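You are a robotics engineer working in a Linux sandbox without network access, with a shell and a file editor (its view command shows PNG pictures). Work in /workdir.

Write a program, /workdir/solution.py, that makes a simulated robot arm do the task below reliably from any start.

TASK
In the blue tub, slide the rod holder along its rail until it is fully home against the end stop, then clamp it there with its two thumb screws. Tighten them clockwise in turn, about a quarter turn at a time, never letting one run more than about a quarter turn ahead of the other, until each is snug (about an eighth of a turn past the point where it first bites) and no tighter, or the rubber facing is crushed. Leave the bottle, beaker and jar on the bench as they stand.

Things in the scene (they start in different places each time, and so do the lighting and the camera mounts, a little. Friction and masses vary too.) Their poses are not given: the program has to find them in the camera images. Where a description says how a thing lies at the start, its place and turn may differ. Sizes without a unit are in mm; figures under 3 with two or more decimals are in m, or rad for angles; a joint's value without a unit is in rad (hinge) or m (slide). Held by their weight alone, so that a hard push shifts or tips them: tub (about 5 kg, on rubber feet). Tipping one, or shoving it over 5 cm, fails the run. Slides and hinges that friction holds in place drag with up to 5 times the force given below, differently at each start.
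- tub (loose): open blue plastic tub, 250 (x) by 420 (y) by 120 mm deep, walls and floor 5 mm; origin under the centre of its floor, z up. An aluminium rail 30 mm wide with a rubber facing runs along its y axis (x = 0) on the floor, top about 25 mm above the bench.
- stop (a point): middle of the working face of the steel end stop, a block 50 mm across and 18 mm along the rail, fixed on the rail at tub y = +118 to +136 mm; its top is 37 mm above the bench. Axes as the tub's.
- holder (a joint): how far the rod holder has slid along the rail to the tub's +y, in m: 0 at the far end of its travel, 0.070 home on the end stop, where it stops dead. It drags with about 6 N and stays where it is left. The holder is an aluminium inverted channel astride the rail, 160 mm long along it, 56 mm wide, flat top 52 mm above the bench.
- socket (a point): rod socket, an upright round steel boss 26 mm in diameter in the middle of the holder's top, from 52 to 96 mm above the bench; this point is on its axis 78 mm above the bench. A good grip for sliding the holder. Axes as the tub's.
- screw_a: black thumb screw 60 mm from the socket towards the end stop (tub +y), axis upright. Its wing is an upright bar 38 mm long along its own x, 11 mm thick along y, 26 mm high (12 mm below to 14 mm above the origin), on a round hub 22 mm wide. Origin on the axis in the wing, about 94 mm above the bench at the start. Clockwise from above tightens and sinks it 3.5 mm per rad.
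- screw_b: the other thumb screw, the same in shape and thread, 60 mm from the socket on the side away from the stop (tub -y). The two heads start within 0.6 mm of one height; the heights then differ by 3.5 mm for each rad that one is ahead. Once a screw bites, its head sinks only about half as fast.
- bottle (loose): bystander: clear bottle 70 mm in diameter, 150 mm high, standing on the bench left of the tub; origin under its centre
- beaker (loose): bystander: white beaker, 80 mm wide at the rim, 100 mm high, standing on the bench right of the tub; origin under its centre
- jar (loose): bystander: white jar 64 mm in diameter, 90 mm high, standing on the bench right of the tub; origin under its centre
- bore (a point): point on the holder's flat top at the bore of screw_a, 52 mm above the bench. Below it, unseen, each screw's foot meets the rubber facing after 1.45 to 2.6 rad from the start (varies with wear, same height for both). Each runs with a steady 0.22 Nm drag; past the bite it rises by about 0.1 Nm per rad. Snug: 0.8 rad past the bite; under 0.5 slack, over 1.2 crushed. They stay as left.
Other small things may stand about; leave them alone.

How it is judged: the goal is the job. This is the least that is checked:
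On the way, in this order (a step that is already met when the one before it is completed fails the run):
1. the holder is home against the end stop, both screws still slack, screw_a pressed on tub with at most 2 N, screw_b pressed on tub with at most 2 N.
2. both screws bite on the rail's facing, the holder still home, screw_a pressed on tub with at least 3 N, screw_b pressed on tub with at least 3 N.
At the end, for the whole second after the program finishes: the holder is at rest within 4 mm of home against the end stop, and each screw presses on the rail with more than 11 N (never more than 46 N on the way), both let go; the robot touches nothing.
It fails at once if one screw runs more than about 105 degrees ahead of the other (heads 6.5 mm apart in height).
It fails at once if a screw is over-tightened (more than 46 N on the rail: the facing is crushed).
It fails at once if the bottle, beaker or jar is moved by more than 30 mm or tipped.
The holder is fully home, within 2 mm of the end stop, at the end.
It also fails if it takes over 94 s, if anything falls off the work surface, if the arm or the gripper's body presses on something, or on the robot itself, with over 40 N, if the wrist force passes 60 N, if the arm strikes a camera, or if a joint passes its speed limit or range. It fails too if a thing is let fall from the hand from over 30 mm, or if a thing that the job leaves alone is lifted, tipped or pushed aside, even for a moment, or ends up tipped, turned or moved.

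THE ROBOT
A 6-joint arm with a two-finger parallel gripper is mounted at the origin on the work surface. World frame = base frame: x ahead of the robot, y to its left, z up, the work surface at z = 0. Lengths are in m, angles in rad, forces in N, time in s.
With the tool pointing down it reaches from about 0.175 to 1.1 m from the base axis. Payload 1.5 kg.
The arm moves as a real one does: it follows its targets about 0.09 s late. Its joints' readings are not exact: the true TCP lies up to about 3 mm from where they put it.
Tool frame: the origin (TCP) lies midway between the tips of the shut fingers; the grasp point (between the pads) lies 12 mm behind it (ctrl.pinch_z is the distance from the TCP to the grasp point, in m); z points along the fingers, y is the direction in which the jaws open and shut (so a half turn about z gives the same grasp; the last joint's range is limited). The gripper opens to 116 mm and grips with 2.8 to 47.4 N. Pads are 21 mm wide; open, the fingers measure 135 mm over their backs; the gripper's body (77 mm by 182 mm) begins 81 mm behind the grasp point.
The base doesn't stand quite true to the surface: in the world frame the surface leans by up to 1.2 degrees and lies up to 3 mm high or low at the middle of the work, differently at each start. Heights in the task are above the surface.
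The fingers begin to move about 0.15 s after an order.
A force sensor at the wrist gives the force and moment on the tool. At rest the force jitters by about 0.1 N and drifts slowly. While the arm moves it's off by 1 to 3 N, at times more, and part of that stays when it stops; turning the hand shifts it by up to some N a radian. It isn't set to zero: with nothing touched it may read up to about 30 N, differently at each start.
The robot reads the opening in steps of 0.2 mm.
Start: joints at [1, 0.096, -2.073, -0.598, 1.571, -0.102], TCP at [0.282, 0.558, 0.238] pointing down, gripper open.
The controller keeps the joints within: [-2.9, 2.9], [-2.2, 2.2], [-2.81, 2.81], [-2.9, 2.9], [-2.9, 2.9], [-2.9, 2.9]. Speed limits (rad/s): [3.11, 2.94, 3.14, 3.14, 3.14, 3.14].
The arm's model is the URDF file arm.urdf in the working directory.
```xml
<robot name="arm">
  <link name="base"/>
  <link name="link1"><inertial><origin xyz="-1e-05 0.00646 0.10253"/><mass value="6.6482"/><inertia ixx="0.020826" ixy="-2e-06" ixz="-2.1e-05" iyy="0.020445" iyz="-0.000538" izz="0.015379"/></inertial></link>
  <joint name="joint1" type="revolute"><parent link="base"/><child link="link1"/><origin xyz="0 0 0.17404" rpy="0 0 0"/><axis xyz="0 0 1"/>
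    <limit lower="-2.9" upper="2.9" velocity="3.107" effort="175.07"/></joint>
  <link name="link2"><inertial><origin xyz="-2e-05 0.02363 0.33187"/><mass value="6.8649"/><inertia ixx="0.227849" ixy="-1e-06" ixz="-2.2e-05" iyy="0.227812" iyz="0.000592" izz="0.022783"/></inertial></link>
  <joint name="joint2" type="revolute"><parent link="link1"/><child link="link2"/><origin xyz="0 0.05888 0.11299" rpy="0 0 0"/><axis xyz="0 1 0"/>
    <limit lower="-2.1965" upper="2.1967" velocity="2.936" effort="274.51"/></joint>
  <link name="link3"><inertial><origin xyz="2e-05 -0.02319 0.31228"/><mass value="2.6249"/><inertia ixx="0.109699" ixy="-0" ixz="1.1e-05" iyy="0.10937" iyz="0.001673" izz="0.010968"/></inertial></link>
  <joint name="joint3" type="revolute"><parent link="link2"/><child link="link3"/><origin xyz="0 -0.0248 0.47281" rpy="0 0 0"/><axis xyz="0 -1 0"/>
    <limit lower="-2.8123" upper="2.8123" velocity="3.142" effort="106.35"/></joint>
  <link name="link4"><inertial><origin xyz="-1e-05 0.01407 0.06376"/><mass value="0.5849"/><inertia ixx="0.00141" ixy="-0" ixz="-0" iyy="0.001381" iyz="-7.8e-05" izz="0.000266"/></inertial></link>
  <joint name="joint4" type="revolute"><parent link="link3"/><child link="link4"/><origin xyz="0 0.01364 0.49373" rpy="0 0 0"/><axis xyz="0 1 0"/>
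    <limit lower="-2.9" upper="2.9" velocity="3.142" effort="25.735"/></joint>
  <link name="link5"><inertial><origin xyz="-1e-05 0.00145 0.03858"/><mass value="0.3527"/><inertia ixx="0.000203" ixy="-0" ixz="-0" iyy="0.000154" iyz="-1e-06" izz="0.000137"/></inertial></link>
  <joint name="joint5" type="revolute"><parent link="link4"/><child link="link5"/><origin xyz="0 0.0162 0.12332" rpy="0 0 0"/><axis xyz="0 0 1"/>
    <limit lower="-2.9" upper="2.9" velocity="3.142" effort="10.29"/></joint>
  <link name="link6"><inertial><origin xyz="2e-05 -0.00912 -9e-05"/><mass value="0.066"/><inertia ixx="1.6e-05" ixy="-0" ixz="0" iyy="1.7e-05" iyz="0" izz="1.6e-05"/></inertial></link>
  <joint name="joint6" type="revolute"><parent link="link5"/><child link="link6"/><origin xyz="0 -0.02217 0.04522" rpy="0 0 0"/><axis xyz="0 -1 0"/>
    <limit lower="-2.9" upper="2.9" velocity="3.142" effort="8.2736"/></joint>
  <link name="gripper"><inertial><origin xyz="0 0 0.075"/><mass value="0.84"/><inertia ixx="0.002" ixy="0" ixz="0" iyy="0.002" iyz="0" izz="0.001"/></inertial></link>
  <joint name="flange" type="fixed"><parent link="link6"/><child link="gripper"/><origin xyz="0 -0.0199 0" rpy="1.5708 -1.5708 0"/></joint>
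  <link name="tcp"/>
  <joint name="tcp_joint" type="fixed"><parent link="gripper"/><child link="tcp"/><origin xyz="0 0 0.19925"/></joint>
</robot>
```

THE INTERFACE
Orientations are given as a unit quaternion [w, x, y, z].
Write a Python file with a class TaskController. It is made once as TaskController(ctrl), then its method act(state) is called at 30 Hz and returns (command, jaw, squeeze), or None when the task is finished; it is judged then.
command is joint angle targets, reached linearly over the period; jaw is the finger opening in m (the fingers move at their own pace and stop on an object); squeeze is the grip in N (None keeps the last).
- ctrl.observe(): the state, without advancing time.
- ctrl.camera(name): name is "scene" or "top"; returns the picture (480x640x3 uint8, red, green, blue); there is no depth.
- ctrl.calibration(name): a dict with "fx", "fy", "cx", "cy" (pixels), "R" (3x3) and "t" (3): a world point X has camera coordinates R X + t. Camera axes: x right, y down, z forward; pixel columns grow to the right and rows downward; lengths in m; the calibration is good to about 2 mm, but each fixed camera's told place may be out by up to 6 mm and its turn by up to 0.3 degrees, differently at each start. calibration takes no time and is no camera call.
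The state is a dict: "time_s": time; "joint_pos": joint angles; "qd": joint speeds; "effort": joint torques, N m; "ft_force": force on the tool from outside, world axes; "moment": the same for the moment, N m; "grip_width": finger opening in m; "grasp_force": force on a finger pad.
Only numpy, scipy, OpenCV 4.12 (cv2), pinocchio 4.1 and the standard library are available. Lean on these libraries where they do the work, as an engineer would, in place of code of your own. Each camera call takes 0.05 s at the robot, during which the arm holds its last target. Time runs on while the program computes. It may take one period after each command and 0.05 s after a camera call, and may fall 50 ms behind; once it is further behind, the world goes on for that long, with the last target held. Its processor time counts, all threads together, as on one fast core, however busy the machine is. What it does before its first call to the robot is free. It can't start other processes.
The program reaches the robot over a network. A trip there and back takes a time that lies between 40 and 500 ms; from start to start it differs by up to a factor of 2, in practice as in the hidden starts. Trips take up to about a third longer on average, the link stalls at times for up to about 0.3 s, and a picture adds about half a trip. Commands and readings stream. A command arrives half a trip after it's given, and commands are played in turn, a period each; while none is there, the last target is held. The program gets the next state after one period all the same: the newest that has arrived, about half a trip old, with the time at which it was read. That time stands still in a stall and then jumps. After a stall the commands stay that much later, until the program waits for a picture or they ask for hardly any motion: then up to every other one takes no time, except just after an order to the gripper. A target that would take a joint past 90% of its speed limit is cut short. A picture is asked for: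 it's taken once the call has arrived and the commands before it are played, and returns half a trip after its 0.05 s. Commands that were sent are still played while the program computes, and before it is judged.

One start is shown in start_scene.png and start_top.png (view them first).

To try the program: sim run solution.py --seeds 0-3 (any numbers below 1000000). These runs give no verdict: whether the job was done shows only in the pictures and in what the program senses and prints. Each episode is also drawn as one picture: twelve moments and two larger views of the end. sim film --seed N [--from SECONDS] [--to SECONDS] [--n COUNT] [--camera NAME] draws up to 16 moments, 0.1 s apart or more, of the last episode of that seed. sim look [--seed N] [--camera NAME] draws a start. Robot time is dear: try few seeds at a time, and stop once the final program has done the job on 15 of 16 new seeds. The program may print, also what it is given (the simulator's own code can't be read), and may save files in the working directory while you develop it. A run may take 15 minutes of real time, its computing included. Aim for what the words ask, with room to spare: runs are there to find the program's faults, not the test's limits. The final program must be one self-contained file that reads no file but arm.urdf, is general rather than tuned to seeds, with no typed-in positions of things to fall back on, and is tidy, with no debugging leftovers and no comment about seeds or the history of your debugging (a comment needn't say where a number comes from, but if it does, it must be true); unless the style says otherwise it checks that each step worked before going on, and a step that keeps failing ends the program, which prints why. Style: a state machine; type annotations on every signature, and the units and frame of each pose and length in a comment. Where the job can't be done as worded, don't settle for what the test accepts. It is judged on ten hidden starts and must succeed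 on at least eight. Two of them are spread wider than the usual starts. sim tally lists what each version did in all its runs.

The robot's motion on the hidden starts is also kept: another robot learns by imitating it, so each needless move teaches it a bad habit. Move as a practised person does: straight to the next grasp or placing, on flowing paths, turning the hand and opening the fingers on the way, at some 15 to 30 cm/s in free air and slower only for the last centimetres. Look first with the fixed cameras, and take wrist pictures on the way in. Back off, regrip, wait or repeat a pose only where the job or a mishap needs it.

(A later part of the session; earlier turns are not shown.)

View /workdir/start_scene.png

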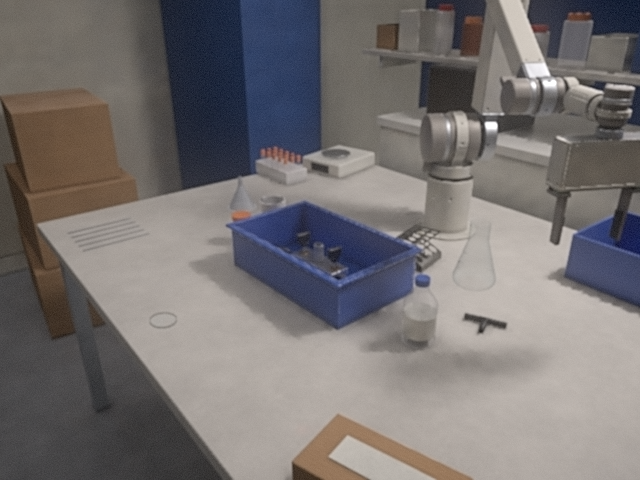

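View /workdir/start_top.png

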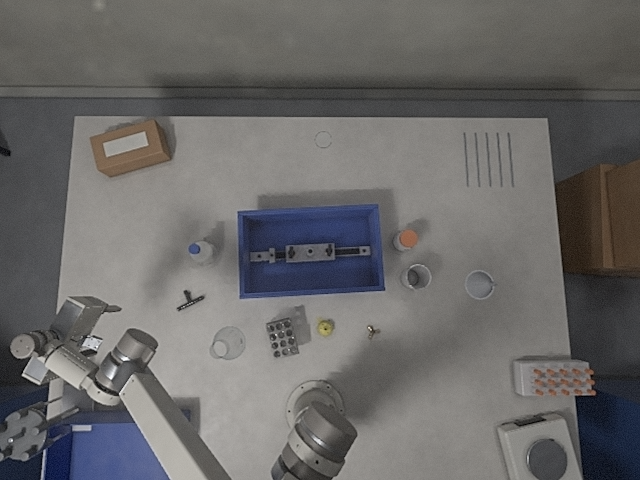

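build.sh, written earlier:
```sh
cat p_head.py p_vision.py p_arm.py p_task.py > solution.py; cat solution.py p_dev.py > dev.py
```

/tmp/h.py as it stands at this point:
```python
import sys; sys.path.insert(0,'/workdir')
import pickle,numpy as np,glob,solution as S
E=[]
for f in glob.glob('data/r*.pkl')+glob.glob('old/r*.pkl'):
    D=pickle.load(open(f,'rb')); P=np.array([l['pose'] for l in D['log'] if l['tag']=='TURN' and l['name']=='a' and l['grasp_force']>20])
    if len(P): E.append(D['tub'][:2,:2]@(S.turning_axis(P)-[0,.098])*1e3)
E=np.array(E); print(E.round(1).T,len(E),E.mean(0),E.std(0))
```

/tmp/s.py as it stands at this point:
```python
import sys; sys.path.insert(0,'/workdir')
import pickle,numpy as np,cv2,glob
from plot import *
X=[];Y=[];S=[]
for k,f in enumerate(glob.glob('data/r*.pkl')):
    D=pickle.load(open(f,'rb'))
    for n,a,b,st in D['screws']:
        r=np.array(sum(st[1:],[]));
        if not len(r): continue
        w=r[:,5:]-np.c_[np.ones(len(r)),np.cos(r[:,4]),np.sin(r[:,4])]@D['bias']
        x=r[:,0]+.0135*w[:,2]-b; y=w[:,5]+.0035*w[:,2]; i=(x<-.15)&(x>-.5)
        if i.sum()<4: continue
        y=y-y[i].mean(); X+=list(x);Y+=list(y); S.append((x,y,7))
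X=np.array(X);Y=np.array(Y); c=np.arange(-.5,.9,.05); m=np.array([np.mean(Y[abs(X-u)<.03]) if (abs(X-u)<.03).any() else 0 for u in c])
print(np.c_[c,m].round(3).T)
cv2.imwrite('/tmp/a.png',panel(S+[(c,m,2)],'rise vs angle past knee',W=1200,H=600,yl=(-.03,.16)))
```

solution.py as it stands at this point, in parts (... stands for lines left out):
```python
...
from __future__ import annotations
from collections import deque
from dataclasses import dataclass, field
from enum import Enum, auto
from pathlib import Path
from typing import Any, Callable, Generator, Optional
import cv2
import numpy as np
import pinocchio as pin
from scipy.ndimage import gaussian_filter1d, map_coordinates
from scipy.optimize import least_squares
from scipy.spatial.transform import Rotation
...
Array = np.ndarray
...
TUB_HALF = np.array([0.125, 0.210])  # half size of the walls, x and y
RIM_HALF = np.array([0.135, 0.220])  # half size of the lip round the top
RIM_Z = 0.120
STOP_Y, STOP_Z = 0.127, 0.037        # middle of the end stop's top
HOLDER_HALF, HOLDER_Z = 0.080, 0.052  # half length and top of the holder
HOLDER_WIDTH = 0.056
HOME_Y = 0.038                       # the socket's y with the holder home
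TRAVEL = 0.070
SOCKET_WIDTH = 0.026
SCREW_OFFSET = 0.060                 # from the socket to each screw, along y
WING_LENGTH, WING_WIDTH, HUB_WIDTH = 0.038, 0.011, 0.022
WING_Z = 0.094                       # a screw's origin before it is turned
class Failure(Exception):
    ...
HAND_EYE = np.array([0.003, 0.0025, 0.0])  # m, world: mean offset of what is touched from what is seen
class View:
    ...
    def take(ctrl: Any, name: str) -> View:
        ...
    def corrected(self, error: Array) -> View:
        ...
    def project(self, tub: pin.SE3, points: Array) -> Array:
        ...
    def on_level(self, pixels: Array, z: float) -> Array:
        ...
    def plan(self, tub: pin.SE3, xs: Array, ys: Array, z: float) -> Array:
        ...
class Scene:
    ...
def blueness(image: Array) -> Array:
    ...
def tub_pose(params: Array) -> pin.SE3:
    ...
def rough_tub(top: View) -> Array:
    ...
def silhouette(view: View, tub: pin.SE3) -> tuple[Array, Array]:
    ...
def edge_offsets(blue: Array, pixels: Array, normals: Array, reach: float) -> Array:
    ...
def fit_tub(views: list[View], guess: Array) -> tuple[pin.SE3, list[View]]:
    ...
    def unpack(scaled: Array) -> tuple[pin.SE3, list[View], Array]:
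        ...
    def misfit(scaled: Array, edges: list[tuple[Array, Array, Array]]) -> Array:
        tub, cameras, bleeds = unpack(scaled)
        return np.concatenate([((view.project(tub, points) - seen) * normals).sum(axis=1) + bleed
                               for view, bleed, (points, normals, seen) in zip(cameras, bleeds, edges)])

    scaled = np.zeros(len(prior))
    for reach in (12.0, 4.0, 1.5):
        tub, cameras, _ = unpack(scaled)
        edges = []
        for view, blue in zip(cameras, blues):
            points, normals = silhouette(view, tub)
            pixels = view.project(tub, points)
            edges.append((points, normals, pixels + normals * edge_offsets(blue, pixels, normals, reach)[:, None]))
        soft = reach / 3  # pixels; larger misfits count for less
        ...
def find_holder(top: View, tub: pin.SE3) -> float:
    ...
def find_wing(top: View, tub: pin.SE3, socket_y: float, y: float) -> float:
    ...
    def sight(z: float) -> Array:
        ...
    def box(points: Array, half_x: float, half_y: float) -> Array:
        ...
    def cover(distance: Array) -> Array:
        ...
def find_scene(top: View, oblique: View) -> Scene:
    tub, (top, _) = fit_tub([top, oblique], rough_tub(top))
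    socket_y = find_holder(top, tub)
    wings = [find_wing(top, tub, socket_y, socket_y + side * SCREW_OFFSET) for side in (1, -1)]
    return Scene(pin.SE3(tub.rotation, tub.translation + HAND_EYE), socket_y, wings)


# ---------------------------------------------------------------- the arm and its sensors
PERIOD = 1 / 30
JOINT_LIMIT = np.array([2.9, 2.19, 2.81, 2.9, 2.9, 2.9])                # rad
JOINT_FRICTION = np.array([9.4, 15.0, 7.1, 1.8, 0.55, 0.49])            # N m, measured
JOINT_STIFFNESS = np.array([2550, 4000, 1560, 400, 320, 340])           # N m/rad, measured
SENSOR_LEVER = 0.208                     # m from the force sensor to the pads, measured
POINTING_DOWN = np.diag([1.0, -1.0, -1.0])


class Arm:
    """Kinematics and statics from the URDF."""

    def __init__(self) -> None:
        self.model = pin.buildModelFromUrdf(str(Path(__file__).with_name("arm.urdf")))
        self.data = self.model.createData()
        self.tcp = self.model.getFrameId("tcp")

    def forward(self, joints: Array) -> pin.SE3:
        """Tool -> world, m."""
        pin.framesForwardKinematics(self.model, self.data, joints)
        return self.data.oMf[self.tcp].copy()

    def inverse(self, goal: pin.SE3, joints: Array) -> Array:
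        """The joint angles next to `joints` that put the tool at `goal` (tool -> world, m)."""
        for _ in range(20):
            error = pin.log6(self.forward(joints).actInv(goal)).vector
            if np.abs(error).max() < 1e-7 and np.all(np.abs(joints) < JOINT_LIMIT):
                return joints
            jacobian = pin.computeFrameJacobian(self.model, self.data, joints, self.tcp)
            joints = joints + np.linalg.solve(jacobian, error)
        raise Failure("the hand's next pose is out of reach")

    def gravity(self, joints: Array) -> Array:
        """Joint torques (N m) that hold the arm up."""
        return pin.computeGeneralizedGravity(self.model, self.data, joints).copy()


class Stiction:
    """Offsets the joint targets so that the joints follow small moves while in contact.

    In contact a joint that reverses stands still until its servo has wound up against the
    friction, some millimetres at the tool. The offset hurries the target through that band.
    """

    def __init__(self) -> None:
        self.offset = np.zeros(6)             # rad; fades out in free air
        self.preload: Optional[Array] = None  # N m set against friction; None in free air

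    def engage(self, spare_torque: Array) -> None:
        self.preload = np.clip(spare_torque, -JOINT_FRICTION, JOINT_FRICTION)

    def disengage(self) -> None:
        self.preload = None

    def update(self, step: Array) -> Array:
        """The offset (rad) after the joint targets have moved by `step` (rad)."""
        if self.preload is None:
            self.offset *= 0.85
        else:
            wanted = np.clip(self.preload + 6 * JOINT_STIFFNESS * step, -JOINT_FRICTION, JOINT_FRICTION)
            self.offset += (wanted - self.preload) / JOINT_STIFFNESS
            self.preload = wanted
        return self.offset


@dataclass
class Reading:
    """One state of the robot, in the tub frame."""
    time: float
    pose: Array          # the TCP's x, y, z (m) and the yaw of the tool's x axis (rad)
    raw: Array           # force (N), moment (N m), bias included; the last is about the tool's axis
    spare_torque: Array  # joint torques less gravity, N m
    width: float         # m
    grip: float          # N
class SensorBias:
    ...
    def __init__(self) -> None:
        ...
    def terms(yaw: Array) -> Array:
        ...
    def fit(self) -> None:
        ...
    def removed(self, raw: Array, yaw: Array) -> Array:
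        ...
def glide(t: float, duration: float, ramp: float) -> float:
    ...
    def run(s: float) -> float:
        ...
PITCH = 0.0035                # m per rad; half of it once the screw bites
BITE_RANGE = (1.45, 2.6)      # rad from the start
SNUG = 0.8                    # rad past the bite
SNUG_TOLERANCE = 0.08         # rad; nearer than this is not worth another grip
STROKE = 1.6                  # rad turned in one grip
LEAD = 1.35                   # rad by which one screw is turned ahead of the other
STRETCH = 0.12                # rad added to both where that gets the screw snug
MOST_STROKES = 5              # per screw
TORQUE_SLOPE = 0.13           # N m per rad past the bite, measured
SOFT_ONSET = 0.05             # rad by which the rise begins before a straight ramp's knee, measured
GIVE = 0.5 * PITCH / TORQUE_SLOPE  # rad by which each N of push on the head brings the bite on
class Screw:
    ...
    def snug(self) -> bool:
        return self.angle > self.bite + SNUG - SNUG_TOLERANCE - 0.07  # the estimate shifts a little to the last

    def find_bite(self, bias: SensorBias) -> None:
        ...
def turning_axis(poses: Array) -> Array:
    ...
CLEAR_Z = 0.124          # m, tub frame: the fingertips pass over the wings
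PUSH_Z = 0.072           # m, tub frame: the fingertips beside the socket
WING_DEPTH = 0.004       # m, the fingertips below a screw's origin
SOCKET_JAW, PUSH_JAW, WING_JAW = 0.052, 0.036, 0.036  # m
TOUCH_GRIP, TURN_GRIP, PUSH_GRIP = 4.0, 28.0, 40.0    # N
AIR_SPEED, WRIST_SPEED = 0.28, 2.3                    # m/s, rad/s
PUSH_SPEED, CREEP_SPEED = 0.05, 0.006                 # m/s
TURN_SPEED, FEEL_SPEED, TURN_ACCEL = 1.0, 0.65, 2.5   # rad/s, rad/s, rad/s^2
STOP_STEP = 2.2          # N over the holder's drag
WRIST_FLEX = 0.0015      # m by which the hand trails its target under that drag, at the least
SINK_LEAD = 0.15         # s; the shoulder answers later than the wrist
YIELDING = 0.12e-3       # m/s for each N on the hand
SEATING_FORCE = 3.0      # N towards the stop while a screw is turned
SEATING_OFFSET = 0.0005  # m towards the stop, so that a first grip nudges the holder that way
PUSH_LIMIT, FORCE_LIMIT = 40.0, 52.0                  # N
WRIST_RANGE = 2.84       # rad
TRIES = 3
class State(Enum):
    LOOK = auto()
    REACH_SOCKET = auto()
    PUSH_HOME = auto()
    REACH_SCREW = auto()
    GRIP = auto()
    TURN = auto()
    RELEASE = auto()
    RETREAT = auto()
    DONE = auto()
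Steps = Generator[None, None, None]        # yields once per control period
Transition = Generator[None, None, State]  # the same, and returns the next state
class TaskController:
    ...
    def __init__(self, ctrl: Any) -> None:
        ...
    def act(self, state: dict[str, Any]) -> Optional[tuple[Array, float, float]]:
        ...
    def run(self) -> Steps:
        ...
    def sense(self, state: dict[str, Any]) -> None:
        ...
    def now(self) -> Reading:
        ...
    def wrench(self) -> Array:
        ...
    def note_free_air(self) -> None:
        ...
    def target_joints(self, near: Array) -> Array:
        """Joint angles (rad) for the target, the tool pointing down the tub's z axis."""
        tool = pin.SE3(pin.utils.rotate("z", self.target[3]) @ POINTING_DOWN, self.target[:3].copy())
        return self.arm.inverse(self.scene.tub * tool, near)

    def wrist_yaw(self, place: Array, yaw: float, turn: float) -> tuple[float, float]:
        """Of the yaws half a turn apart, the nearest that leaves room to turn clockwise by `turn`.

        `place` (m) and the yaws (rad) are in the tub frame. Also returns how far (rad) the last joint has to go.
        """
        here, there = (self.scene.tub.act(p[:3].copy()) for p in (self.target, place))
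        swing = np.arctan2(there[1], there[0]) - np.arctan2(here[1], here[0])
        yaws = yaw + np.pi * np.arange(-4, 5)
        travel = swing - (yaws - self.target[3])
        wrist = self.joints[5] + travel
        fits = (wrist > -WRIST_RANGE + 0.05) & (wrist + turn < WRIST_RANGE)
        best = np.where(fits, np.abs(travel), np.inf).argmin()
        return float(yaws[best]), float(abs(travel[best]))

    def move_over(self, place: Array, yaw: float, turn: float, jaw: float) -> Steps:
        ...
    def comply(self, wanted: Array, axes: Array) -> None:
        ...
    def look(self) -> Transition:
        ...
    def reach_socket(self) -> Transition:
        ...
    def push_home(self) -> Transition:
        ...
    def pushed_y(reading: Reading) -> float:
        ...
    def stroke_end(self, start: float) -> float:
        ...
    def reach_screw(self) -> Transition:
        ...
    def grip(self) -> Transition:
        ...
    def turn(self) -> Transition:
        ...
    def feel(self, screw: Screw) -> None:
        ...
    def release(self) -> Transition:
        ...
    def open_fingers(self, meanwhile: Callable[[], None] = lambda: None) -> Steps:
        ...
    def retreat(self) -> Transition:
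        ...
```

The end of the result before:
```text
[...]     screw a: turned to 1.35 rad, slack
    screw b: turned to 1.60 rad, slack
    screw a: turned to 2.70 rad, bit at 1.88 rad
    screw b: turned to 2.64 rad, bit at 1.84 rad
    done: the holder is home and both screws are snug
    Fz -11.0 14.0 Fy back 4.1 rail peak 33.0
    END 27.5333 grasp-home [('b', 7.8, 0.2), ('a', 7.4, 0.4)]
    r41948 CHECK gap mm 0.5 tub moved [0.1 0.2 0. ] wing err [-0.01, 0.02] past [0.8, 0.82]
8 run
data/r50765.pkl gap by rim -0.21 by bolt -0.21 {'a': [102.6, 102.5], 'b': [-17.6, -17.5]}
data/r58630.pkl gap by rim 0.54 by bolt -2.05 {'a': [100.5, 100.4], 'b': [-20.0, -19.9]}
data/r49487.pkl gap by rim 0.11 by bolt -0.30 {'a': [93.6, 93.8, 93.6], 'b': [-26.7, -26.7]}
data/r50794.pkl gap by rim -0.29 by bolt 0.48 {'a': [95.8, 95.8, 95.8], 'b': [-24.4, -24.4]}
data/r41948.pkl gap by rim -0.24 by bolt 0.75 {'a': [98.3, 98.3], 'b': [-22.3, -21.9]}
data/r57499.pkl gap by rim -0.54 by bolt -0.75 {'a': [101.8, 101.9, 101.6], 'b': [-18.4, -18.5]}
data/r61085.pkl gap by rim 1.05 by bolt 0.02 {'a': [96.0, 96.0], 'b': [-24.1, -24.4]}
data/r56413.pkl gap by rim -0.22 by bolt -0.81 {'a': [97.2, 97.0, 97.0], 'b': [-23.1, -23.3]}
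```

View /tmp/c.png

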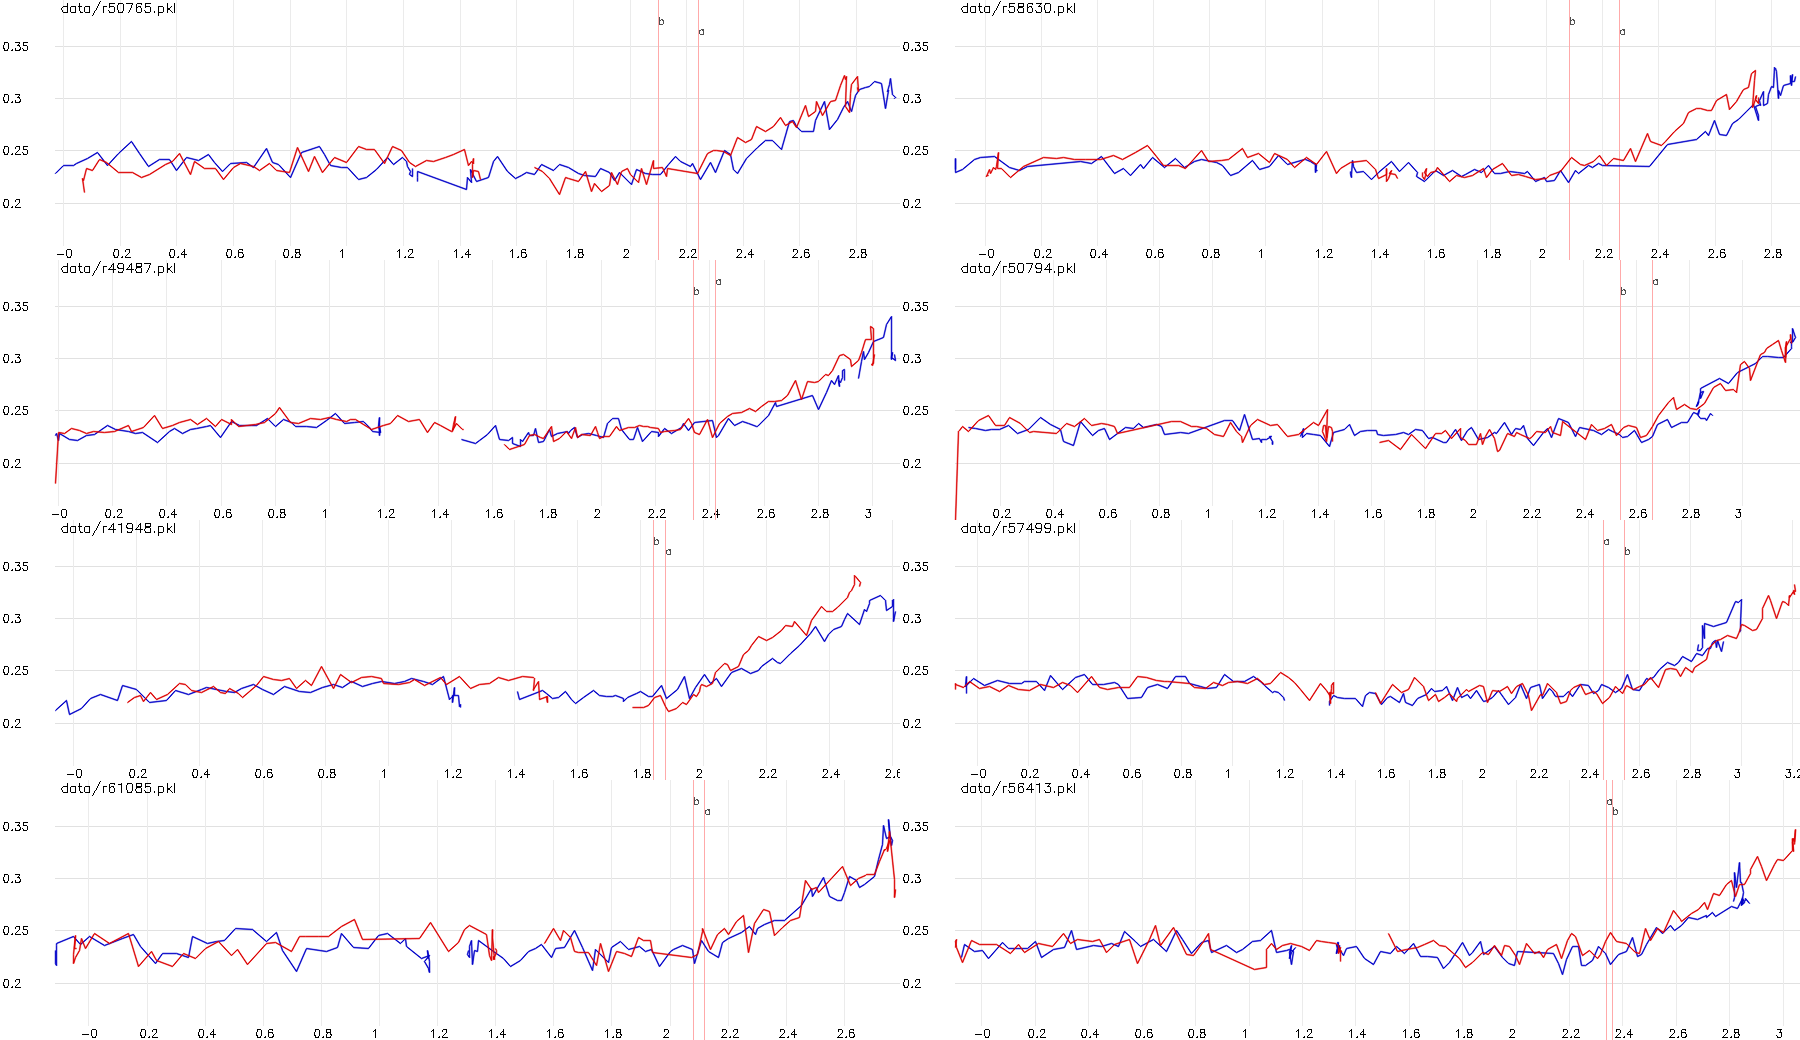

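```bash
cd /workdir; cat > /tmp/l.py <<'E'
import pickle,numpy as np,glob
for f in glob.glob('data/r*.pkl'):
    D=pickle.load(open(f,'rb')); B={n:b for n,a,b,s in D['screws']}; ang={'a':0.,'b':0.}; prev=None; H=[];A=[]
    for l in D['log']:
        if l['tag'] in('GRIP','TURN','RELEASE') and l['grasp_force']>1:
            n=l['name']
            if prev is None: prev=l['pose'][3]
            ang[n]+=prev-l['pose'][3]; prev=l['pose'][3]; fz=(l['w']-l['tare'])[2]
            h={k:3.5*min(ang[k]-B[k],(ang[k]-B[k])/2) for k in 'ab'}; h[n]+=fz/17
            H.append(abs(h['a']-h['b'])); A.append(abs(ang['a']-ang['b']))
        else: prev=None
    print(f,'heads apart mm %.1f'%max(H),'lead deg %.0f'%np.degrees(max(A)))
E
python /tmp/l.py
python - <<'E'
def sub(f,*pairs):
    s=open(f).read()
    for a,b in pairs:
        assert s.count(a)==1,a
        s=s.replace(a,b)
    open(f,'w').write(s)
sub('p_vision.py',("            edges.append((points, normals, pixels + normals * edge_offsets(blue, pixels, normals, reach)[:, None]))\n","            seen = pixels + normals * edge_offsets(blue, pixels, normals, reach)[:, None]\n            edges.append((points, normals, seen))\n"))
sub('p_task.py',("        return self.angle > self.bite + SNUG - SNUG_TOLERANCE - 0.07  # the estimate shifts a little to the last\n","        \"\"\"Allows 0.07 rad more, as the last readings of a stroke still move the estimate.\"\"\"\n        return self.angle > self.bite + SNUG - SNUG_TOLERANCE - 0.07\n"),
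("tub frame. Also returns how","tub frame.\n        Also returns how"))
E
sh build.sh; sim run solution.py --seeds 208-215
```

```text
data/r57499.pkl heads apart mm 5.5 lead deg 77
data/r50794.pkl heads apart mm 4.2 lead deg 77
data/r41948.pkl heads apart mm 4.7 lead deg 77
data/r61085.pkl heads apart mm 4.9 lead deg 77
data/r56413.pkl heads apart mm 5.4 lead deg 77
data/r49487.pkl heads apart mm 4.5 lead deg 77
data/r58630.pkl heads apart mm 4.1 lead deg 83
data/r50765.pkl heads apart mm 4.2 lead deg 81
seed 208: ran (33.87 s)
  peaks (forces smoothed over 0.04 s; joint_speed as a share of its limit): {'wrist_N': 22.41, 'joint_speed': 0.73}
  printed:
    holder home after 33 mm against a drag of 12 N
    screw a: turned to 1.35 rad, slack
    screw b: turned to 1.60 rad, slack
    screw a: turned to 2.95 rad, bit at 2.54 rad
    screw b: turned to 3.26 rad, bit at 2.46 rad
    screw a: turned to 3.36 rad, bit at 2.56 rad
    done: the holder is home and both screws are snug
seed 209: ran (34.68 s)
  peaks (forces smoothed over 0.04 s; joint_speed as a share of its limit): {'wrist_N': 20.42, 'joint_speed': 0.73}
  printed:
    holder home after 35 mm against a drag of 12 N
    screw a: turned to 1.35 rad, slack
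    screw b: turned to 1.60 rad, slack
    screw a: turned to 2.95 rad, slack
    screw b: turned to 3.32 rad, bit at 2.58 rad
    screw a: turned to 3.47 rad, bit at 2.64 rad
    done: the holder is home and both screws are snug
seed 210: ran (30.35 s, 0.05 s of it while the program computed)
  peaks (forces smoothed over 0.04 s; joint_speed as a share of its limit): {'wrist_N': 20.01, 'joint_speed': 0.73}
  printed:
    holder home after 37 mm against a drag of 8 N
    screw a: turned to 1.35 rad, slack
    screw b: turned to 1.60 rad, slack
    screw a: turned to 2.92 rad, bit at 2.08 rad
    screw b: turned to 3.08 rad, bit at 2.24 rad
    done: the holder is home and both screws are snug
seed 211: ran (28.58 s)
  peaks (forces smoothed over 0.04 s; joint_speed as a share of its limit): {'wrist_N': 17.52, 'joint_speed': 0.73}
  printed:
    holder home after 35 mm against a drag of 11 N
    screw a: turned to 1.35 rad, slack
    screw b: turned to 1.60 rad, slack
    screw a: turned to 2.38 rad, bit at 1.58 rad
    screw b: turned to 2.48 rad, bit at 1.72 rad
    done: the holder is home and both screws are snug
seed 212: ran (28.45 s)
  peaks (forces smoothed over 0.04 s; joint_speed as a share of its limit): {'wrist_N': 18.38, 'joint_speed': 0.73}
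  printed:
    holder home after 46 mm against a drag of 12 N
    screw a: turned to 1.35 rad, slack
    screw b: turned to 1.60 rad, slack
    screw a: turned to 2.62 rad, bit at 1.84 rad
    screw b: turned to 2.62 rad, bit at 1.80 rad
    done: the holder is home and both screws are snug
seed 213: ran (29.62 s, 0.17 s of it while the program computed)
  peaks (forces smoothed over 0.04 s; joint_speed as a share of its limit): {'wrist_N': 15.28, 'joint_speed': 0.73}
  printed:
    holder home after 53 mm against a drag of 9 N
    screw a: turned to 1.35 rad, slack
    screw b: turned to 1.60 rad, slack
    screw a: turned to 3.07 rad, bit at 2.30 rad
    screw b: turned to 3.04 rad, bit at 2.24 rad
    done: the holder is home and both screws are snug
seed 214: ran (30.9 s)
  peaks (forces smoothed over 0.04 s; joint_speed as a share of its limit): {'wrist_N': 18.61, 'joint_speed': 0.73}
  printed:
    holder home after 64 mm against a drag of 10 N
    screw a: turned to 1.35 rad, slack
    screw b: turned to 1.60 rad, slack
    screw a: turned to 3.06 rad, bit at 2.24 rad
    screw b: turned to 3.07 rad, bit at 2.28 rad
    done: the holder is home and both screws are snug
seed 215: ran (33.62 s, 0.07 s of it while the program computed)
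  peaks (forces smoothed over 0.04 s; joint_speed as a share of its limit): {'wrist_N': 20.71, 'joint_speed': 0.74}
  printed:
    holder home after 26 mm against a drag of 12 N
    screw a: turned to 1.35 rad, slack
    screw b: turned to 1.60 rad, slack
    screw a: turned to 2.95 rad, bit at 2.58 rad
    screw b: turned to 3.32 rad, bit at 2.54 rad
    screw a: turned to 3.36 rad, bit at 2.56 rad
    done: the holder is home and both screws are snug
seed 208 drawn, picture: /workdir/pics/film_50_208.png
seed 209 drawn, picture: /workdir/pics/film_50_209.png
seed 210 drawn, picture: /workdir/pics/film_50_210.png
seed 211 drawn, picture: /workdir/pics/film_50_211.png
seed 212 drawn, picture: /workdir/pics/film_50_212.png
seed 213 drawn, picture: /workdir/pics/film_50_213.png
seed 214 drawn, picture: /workdir/pics/film_50_214.png
seed 215 drawn, picture: /workdir/pics/film_50_215.png
8 run
```

View /workdir/pics/film_50_209.png

```bash
cd /workdir; python - <<'E'
import cv2,numpy as np,ast
R=[]
for s in range(208,216):
    im=cv2.imread(f'pics/film_50_{s}.png'); R.append(np.hstack([cv2.resize(im[40:200,60:280],(440,320),interpolation=cv2.INTER_CUBIC),im[675+80:675+400,720:1160]]))
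cv2.imwrite('/tmp/a.png',np.vstack([np.hstack(R[i:i+2]) for i in range(0,8,2)]))
t=ast.parse(open('solution.py').read())
print('unannotated:',[f.name for f in ast.walk(t) if isinstance(f,ast.FunctionDef) and (f.returns is None or any(a.annotation is None and a.arg!='self' for a in f.args.args))])
E
grep -n -i -E "seed|debug|pickle|open\(" solution.py; mkdir -p devtools; mv p_*.py build.sh dev.py exp1.py grab.py vis.py plot.py data old devtools/; ls; wc -l solution.py; sim tally
```

View /tmp/a.png

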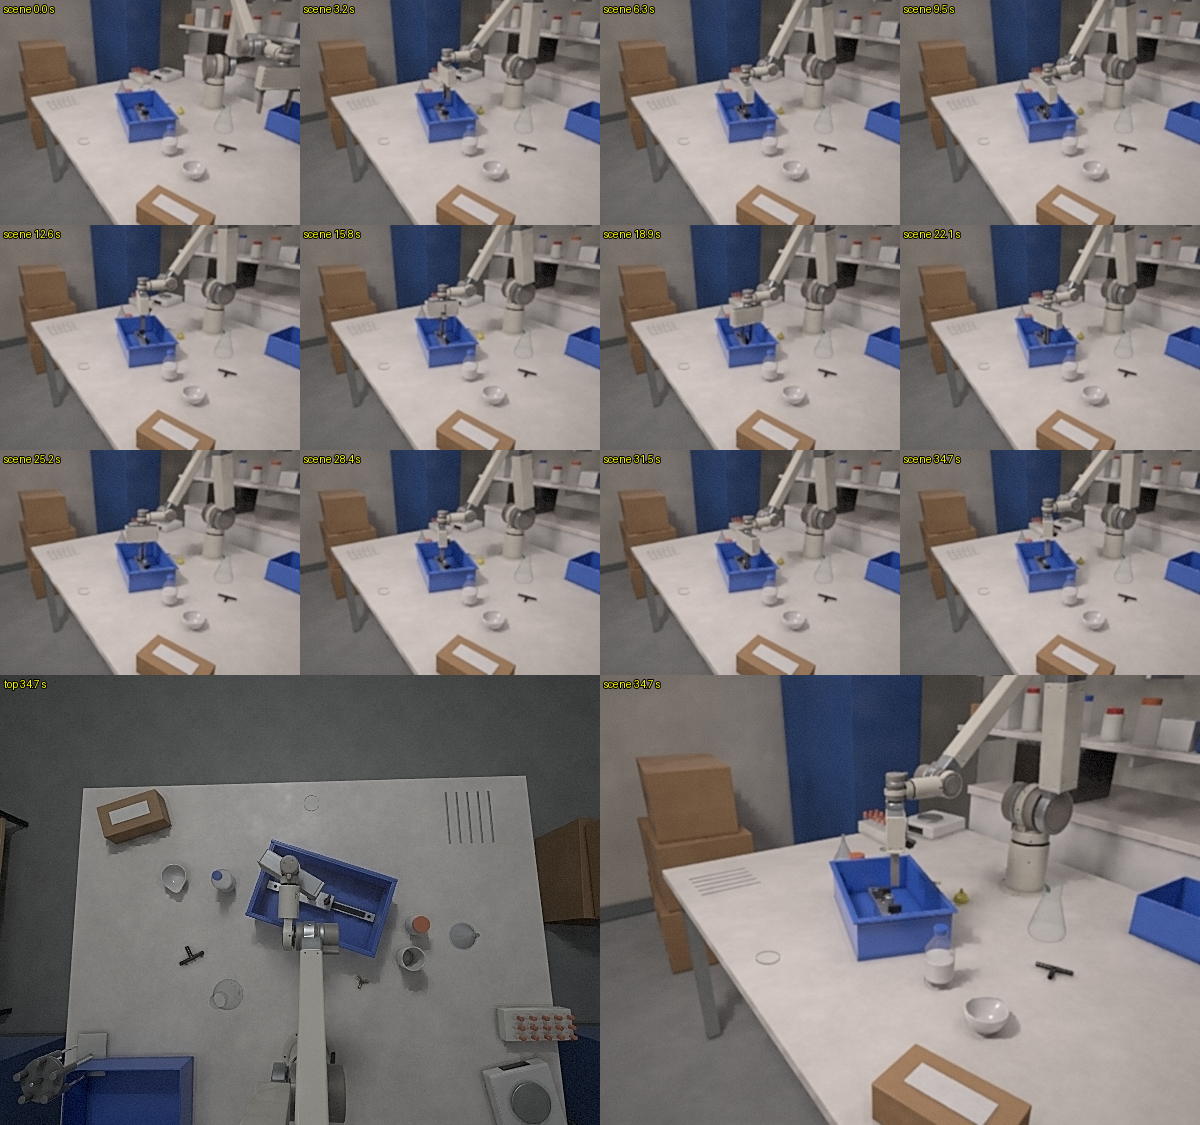

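```text
unannotated: []
arm.urdf
devtools
pics
solution.py
start_scene.png
start_top.png
790 solution.py
version 1, grab.py: 8 runs, on seeds 0-7; peak wrist force 0 N, highest fall 0 mm, largest shift of a thing to be left alone 0 mm
version 2, exp1.py: 2 runs, on seeds 0-1; peak wrist force 50 N, highest fall 0 mm, largest shift of a thing to be left alone 0 mm
version 3, dev.py: 2 runs, on seeds 0-1; peak wrist force 21 N, highest fall 0 mm, largest shift of a thing to be left alone 0 mm
version 4, dev.py: 6 runs, on seeds 2-7; peak wrist force 27 N, highest fall 0 mm, largest shift of a thing to be left alone 0 mm
version 5, dev.py: 4 runs, on seeds 3-4,6,8; peak wrist force 21 N, highest fall 0 mm, largest shift of a thing to be left alone 0 mm
version 6, dev.py: 4 runs, on seeds 4,6,9-10; peak wrist force 21 N, highest fall 0 mm, largest shift of a thing to be left alone 0 mm
version 7, dev.py: 8 runs, on seeds 100-107; peak wrist force 20 N, highest fall 0 mm, largest shift of a thing to be left alone 0 mm
version 8, dev.py: 8 runs, on seeds 200-207; peak wrist force 23 N, highest fall 0 mm, largest shift of a thing to be left alone 0 mm
version 9, solution.py as it stands: 8 runs, on seeds 208-215; peak wrist force 22 N, highest fall 0 mm, largest shift of a thing to be left alone 0 mm
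```

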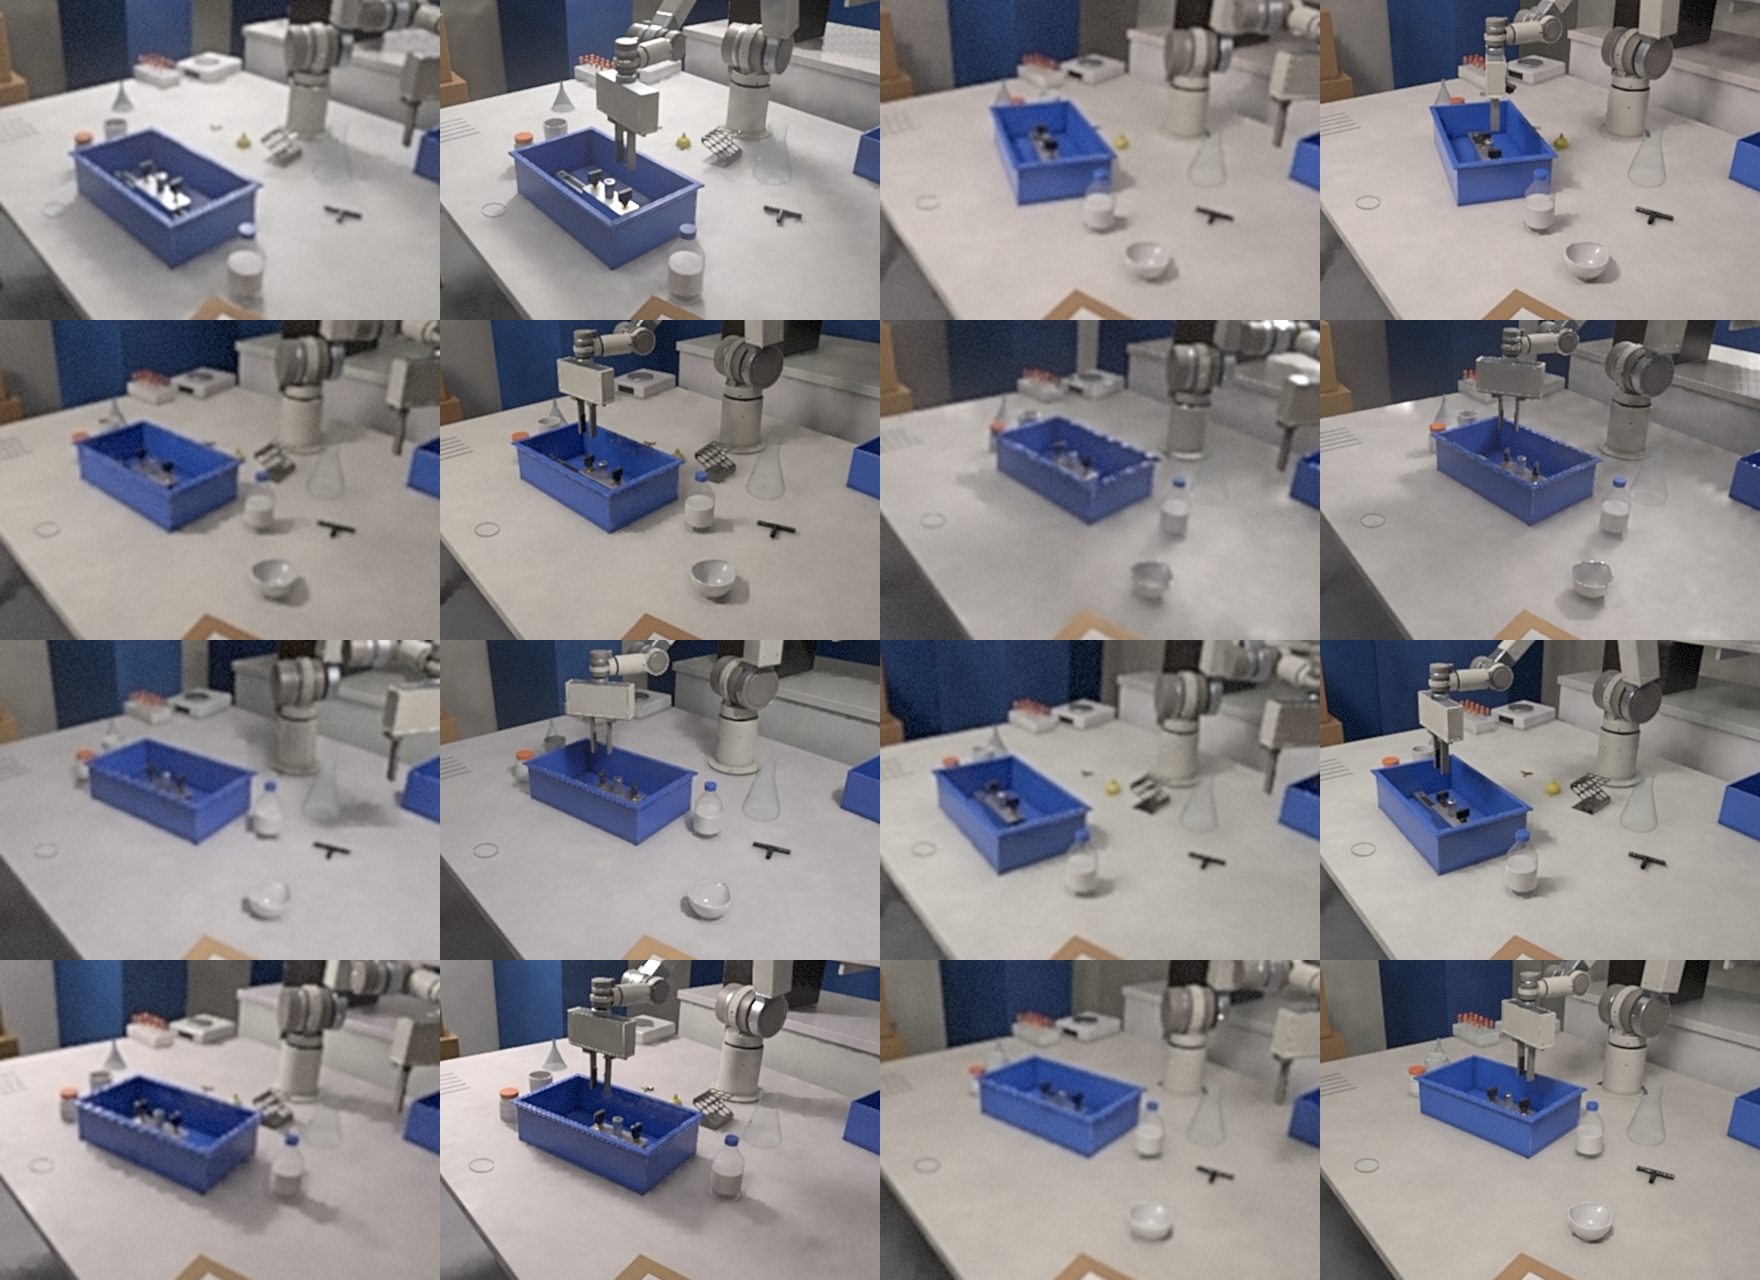

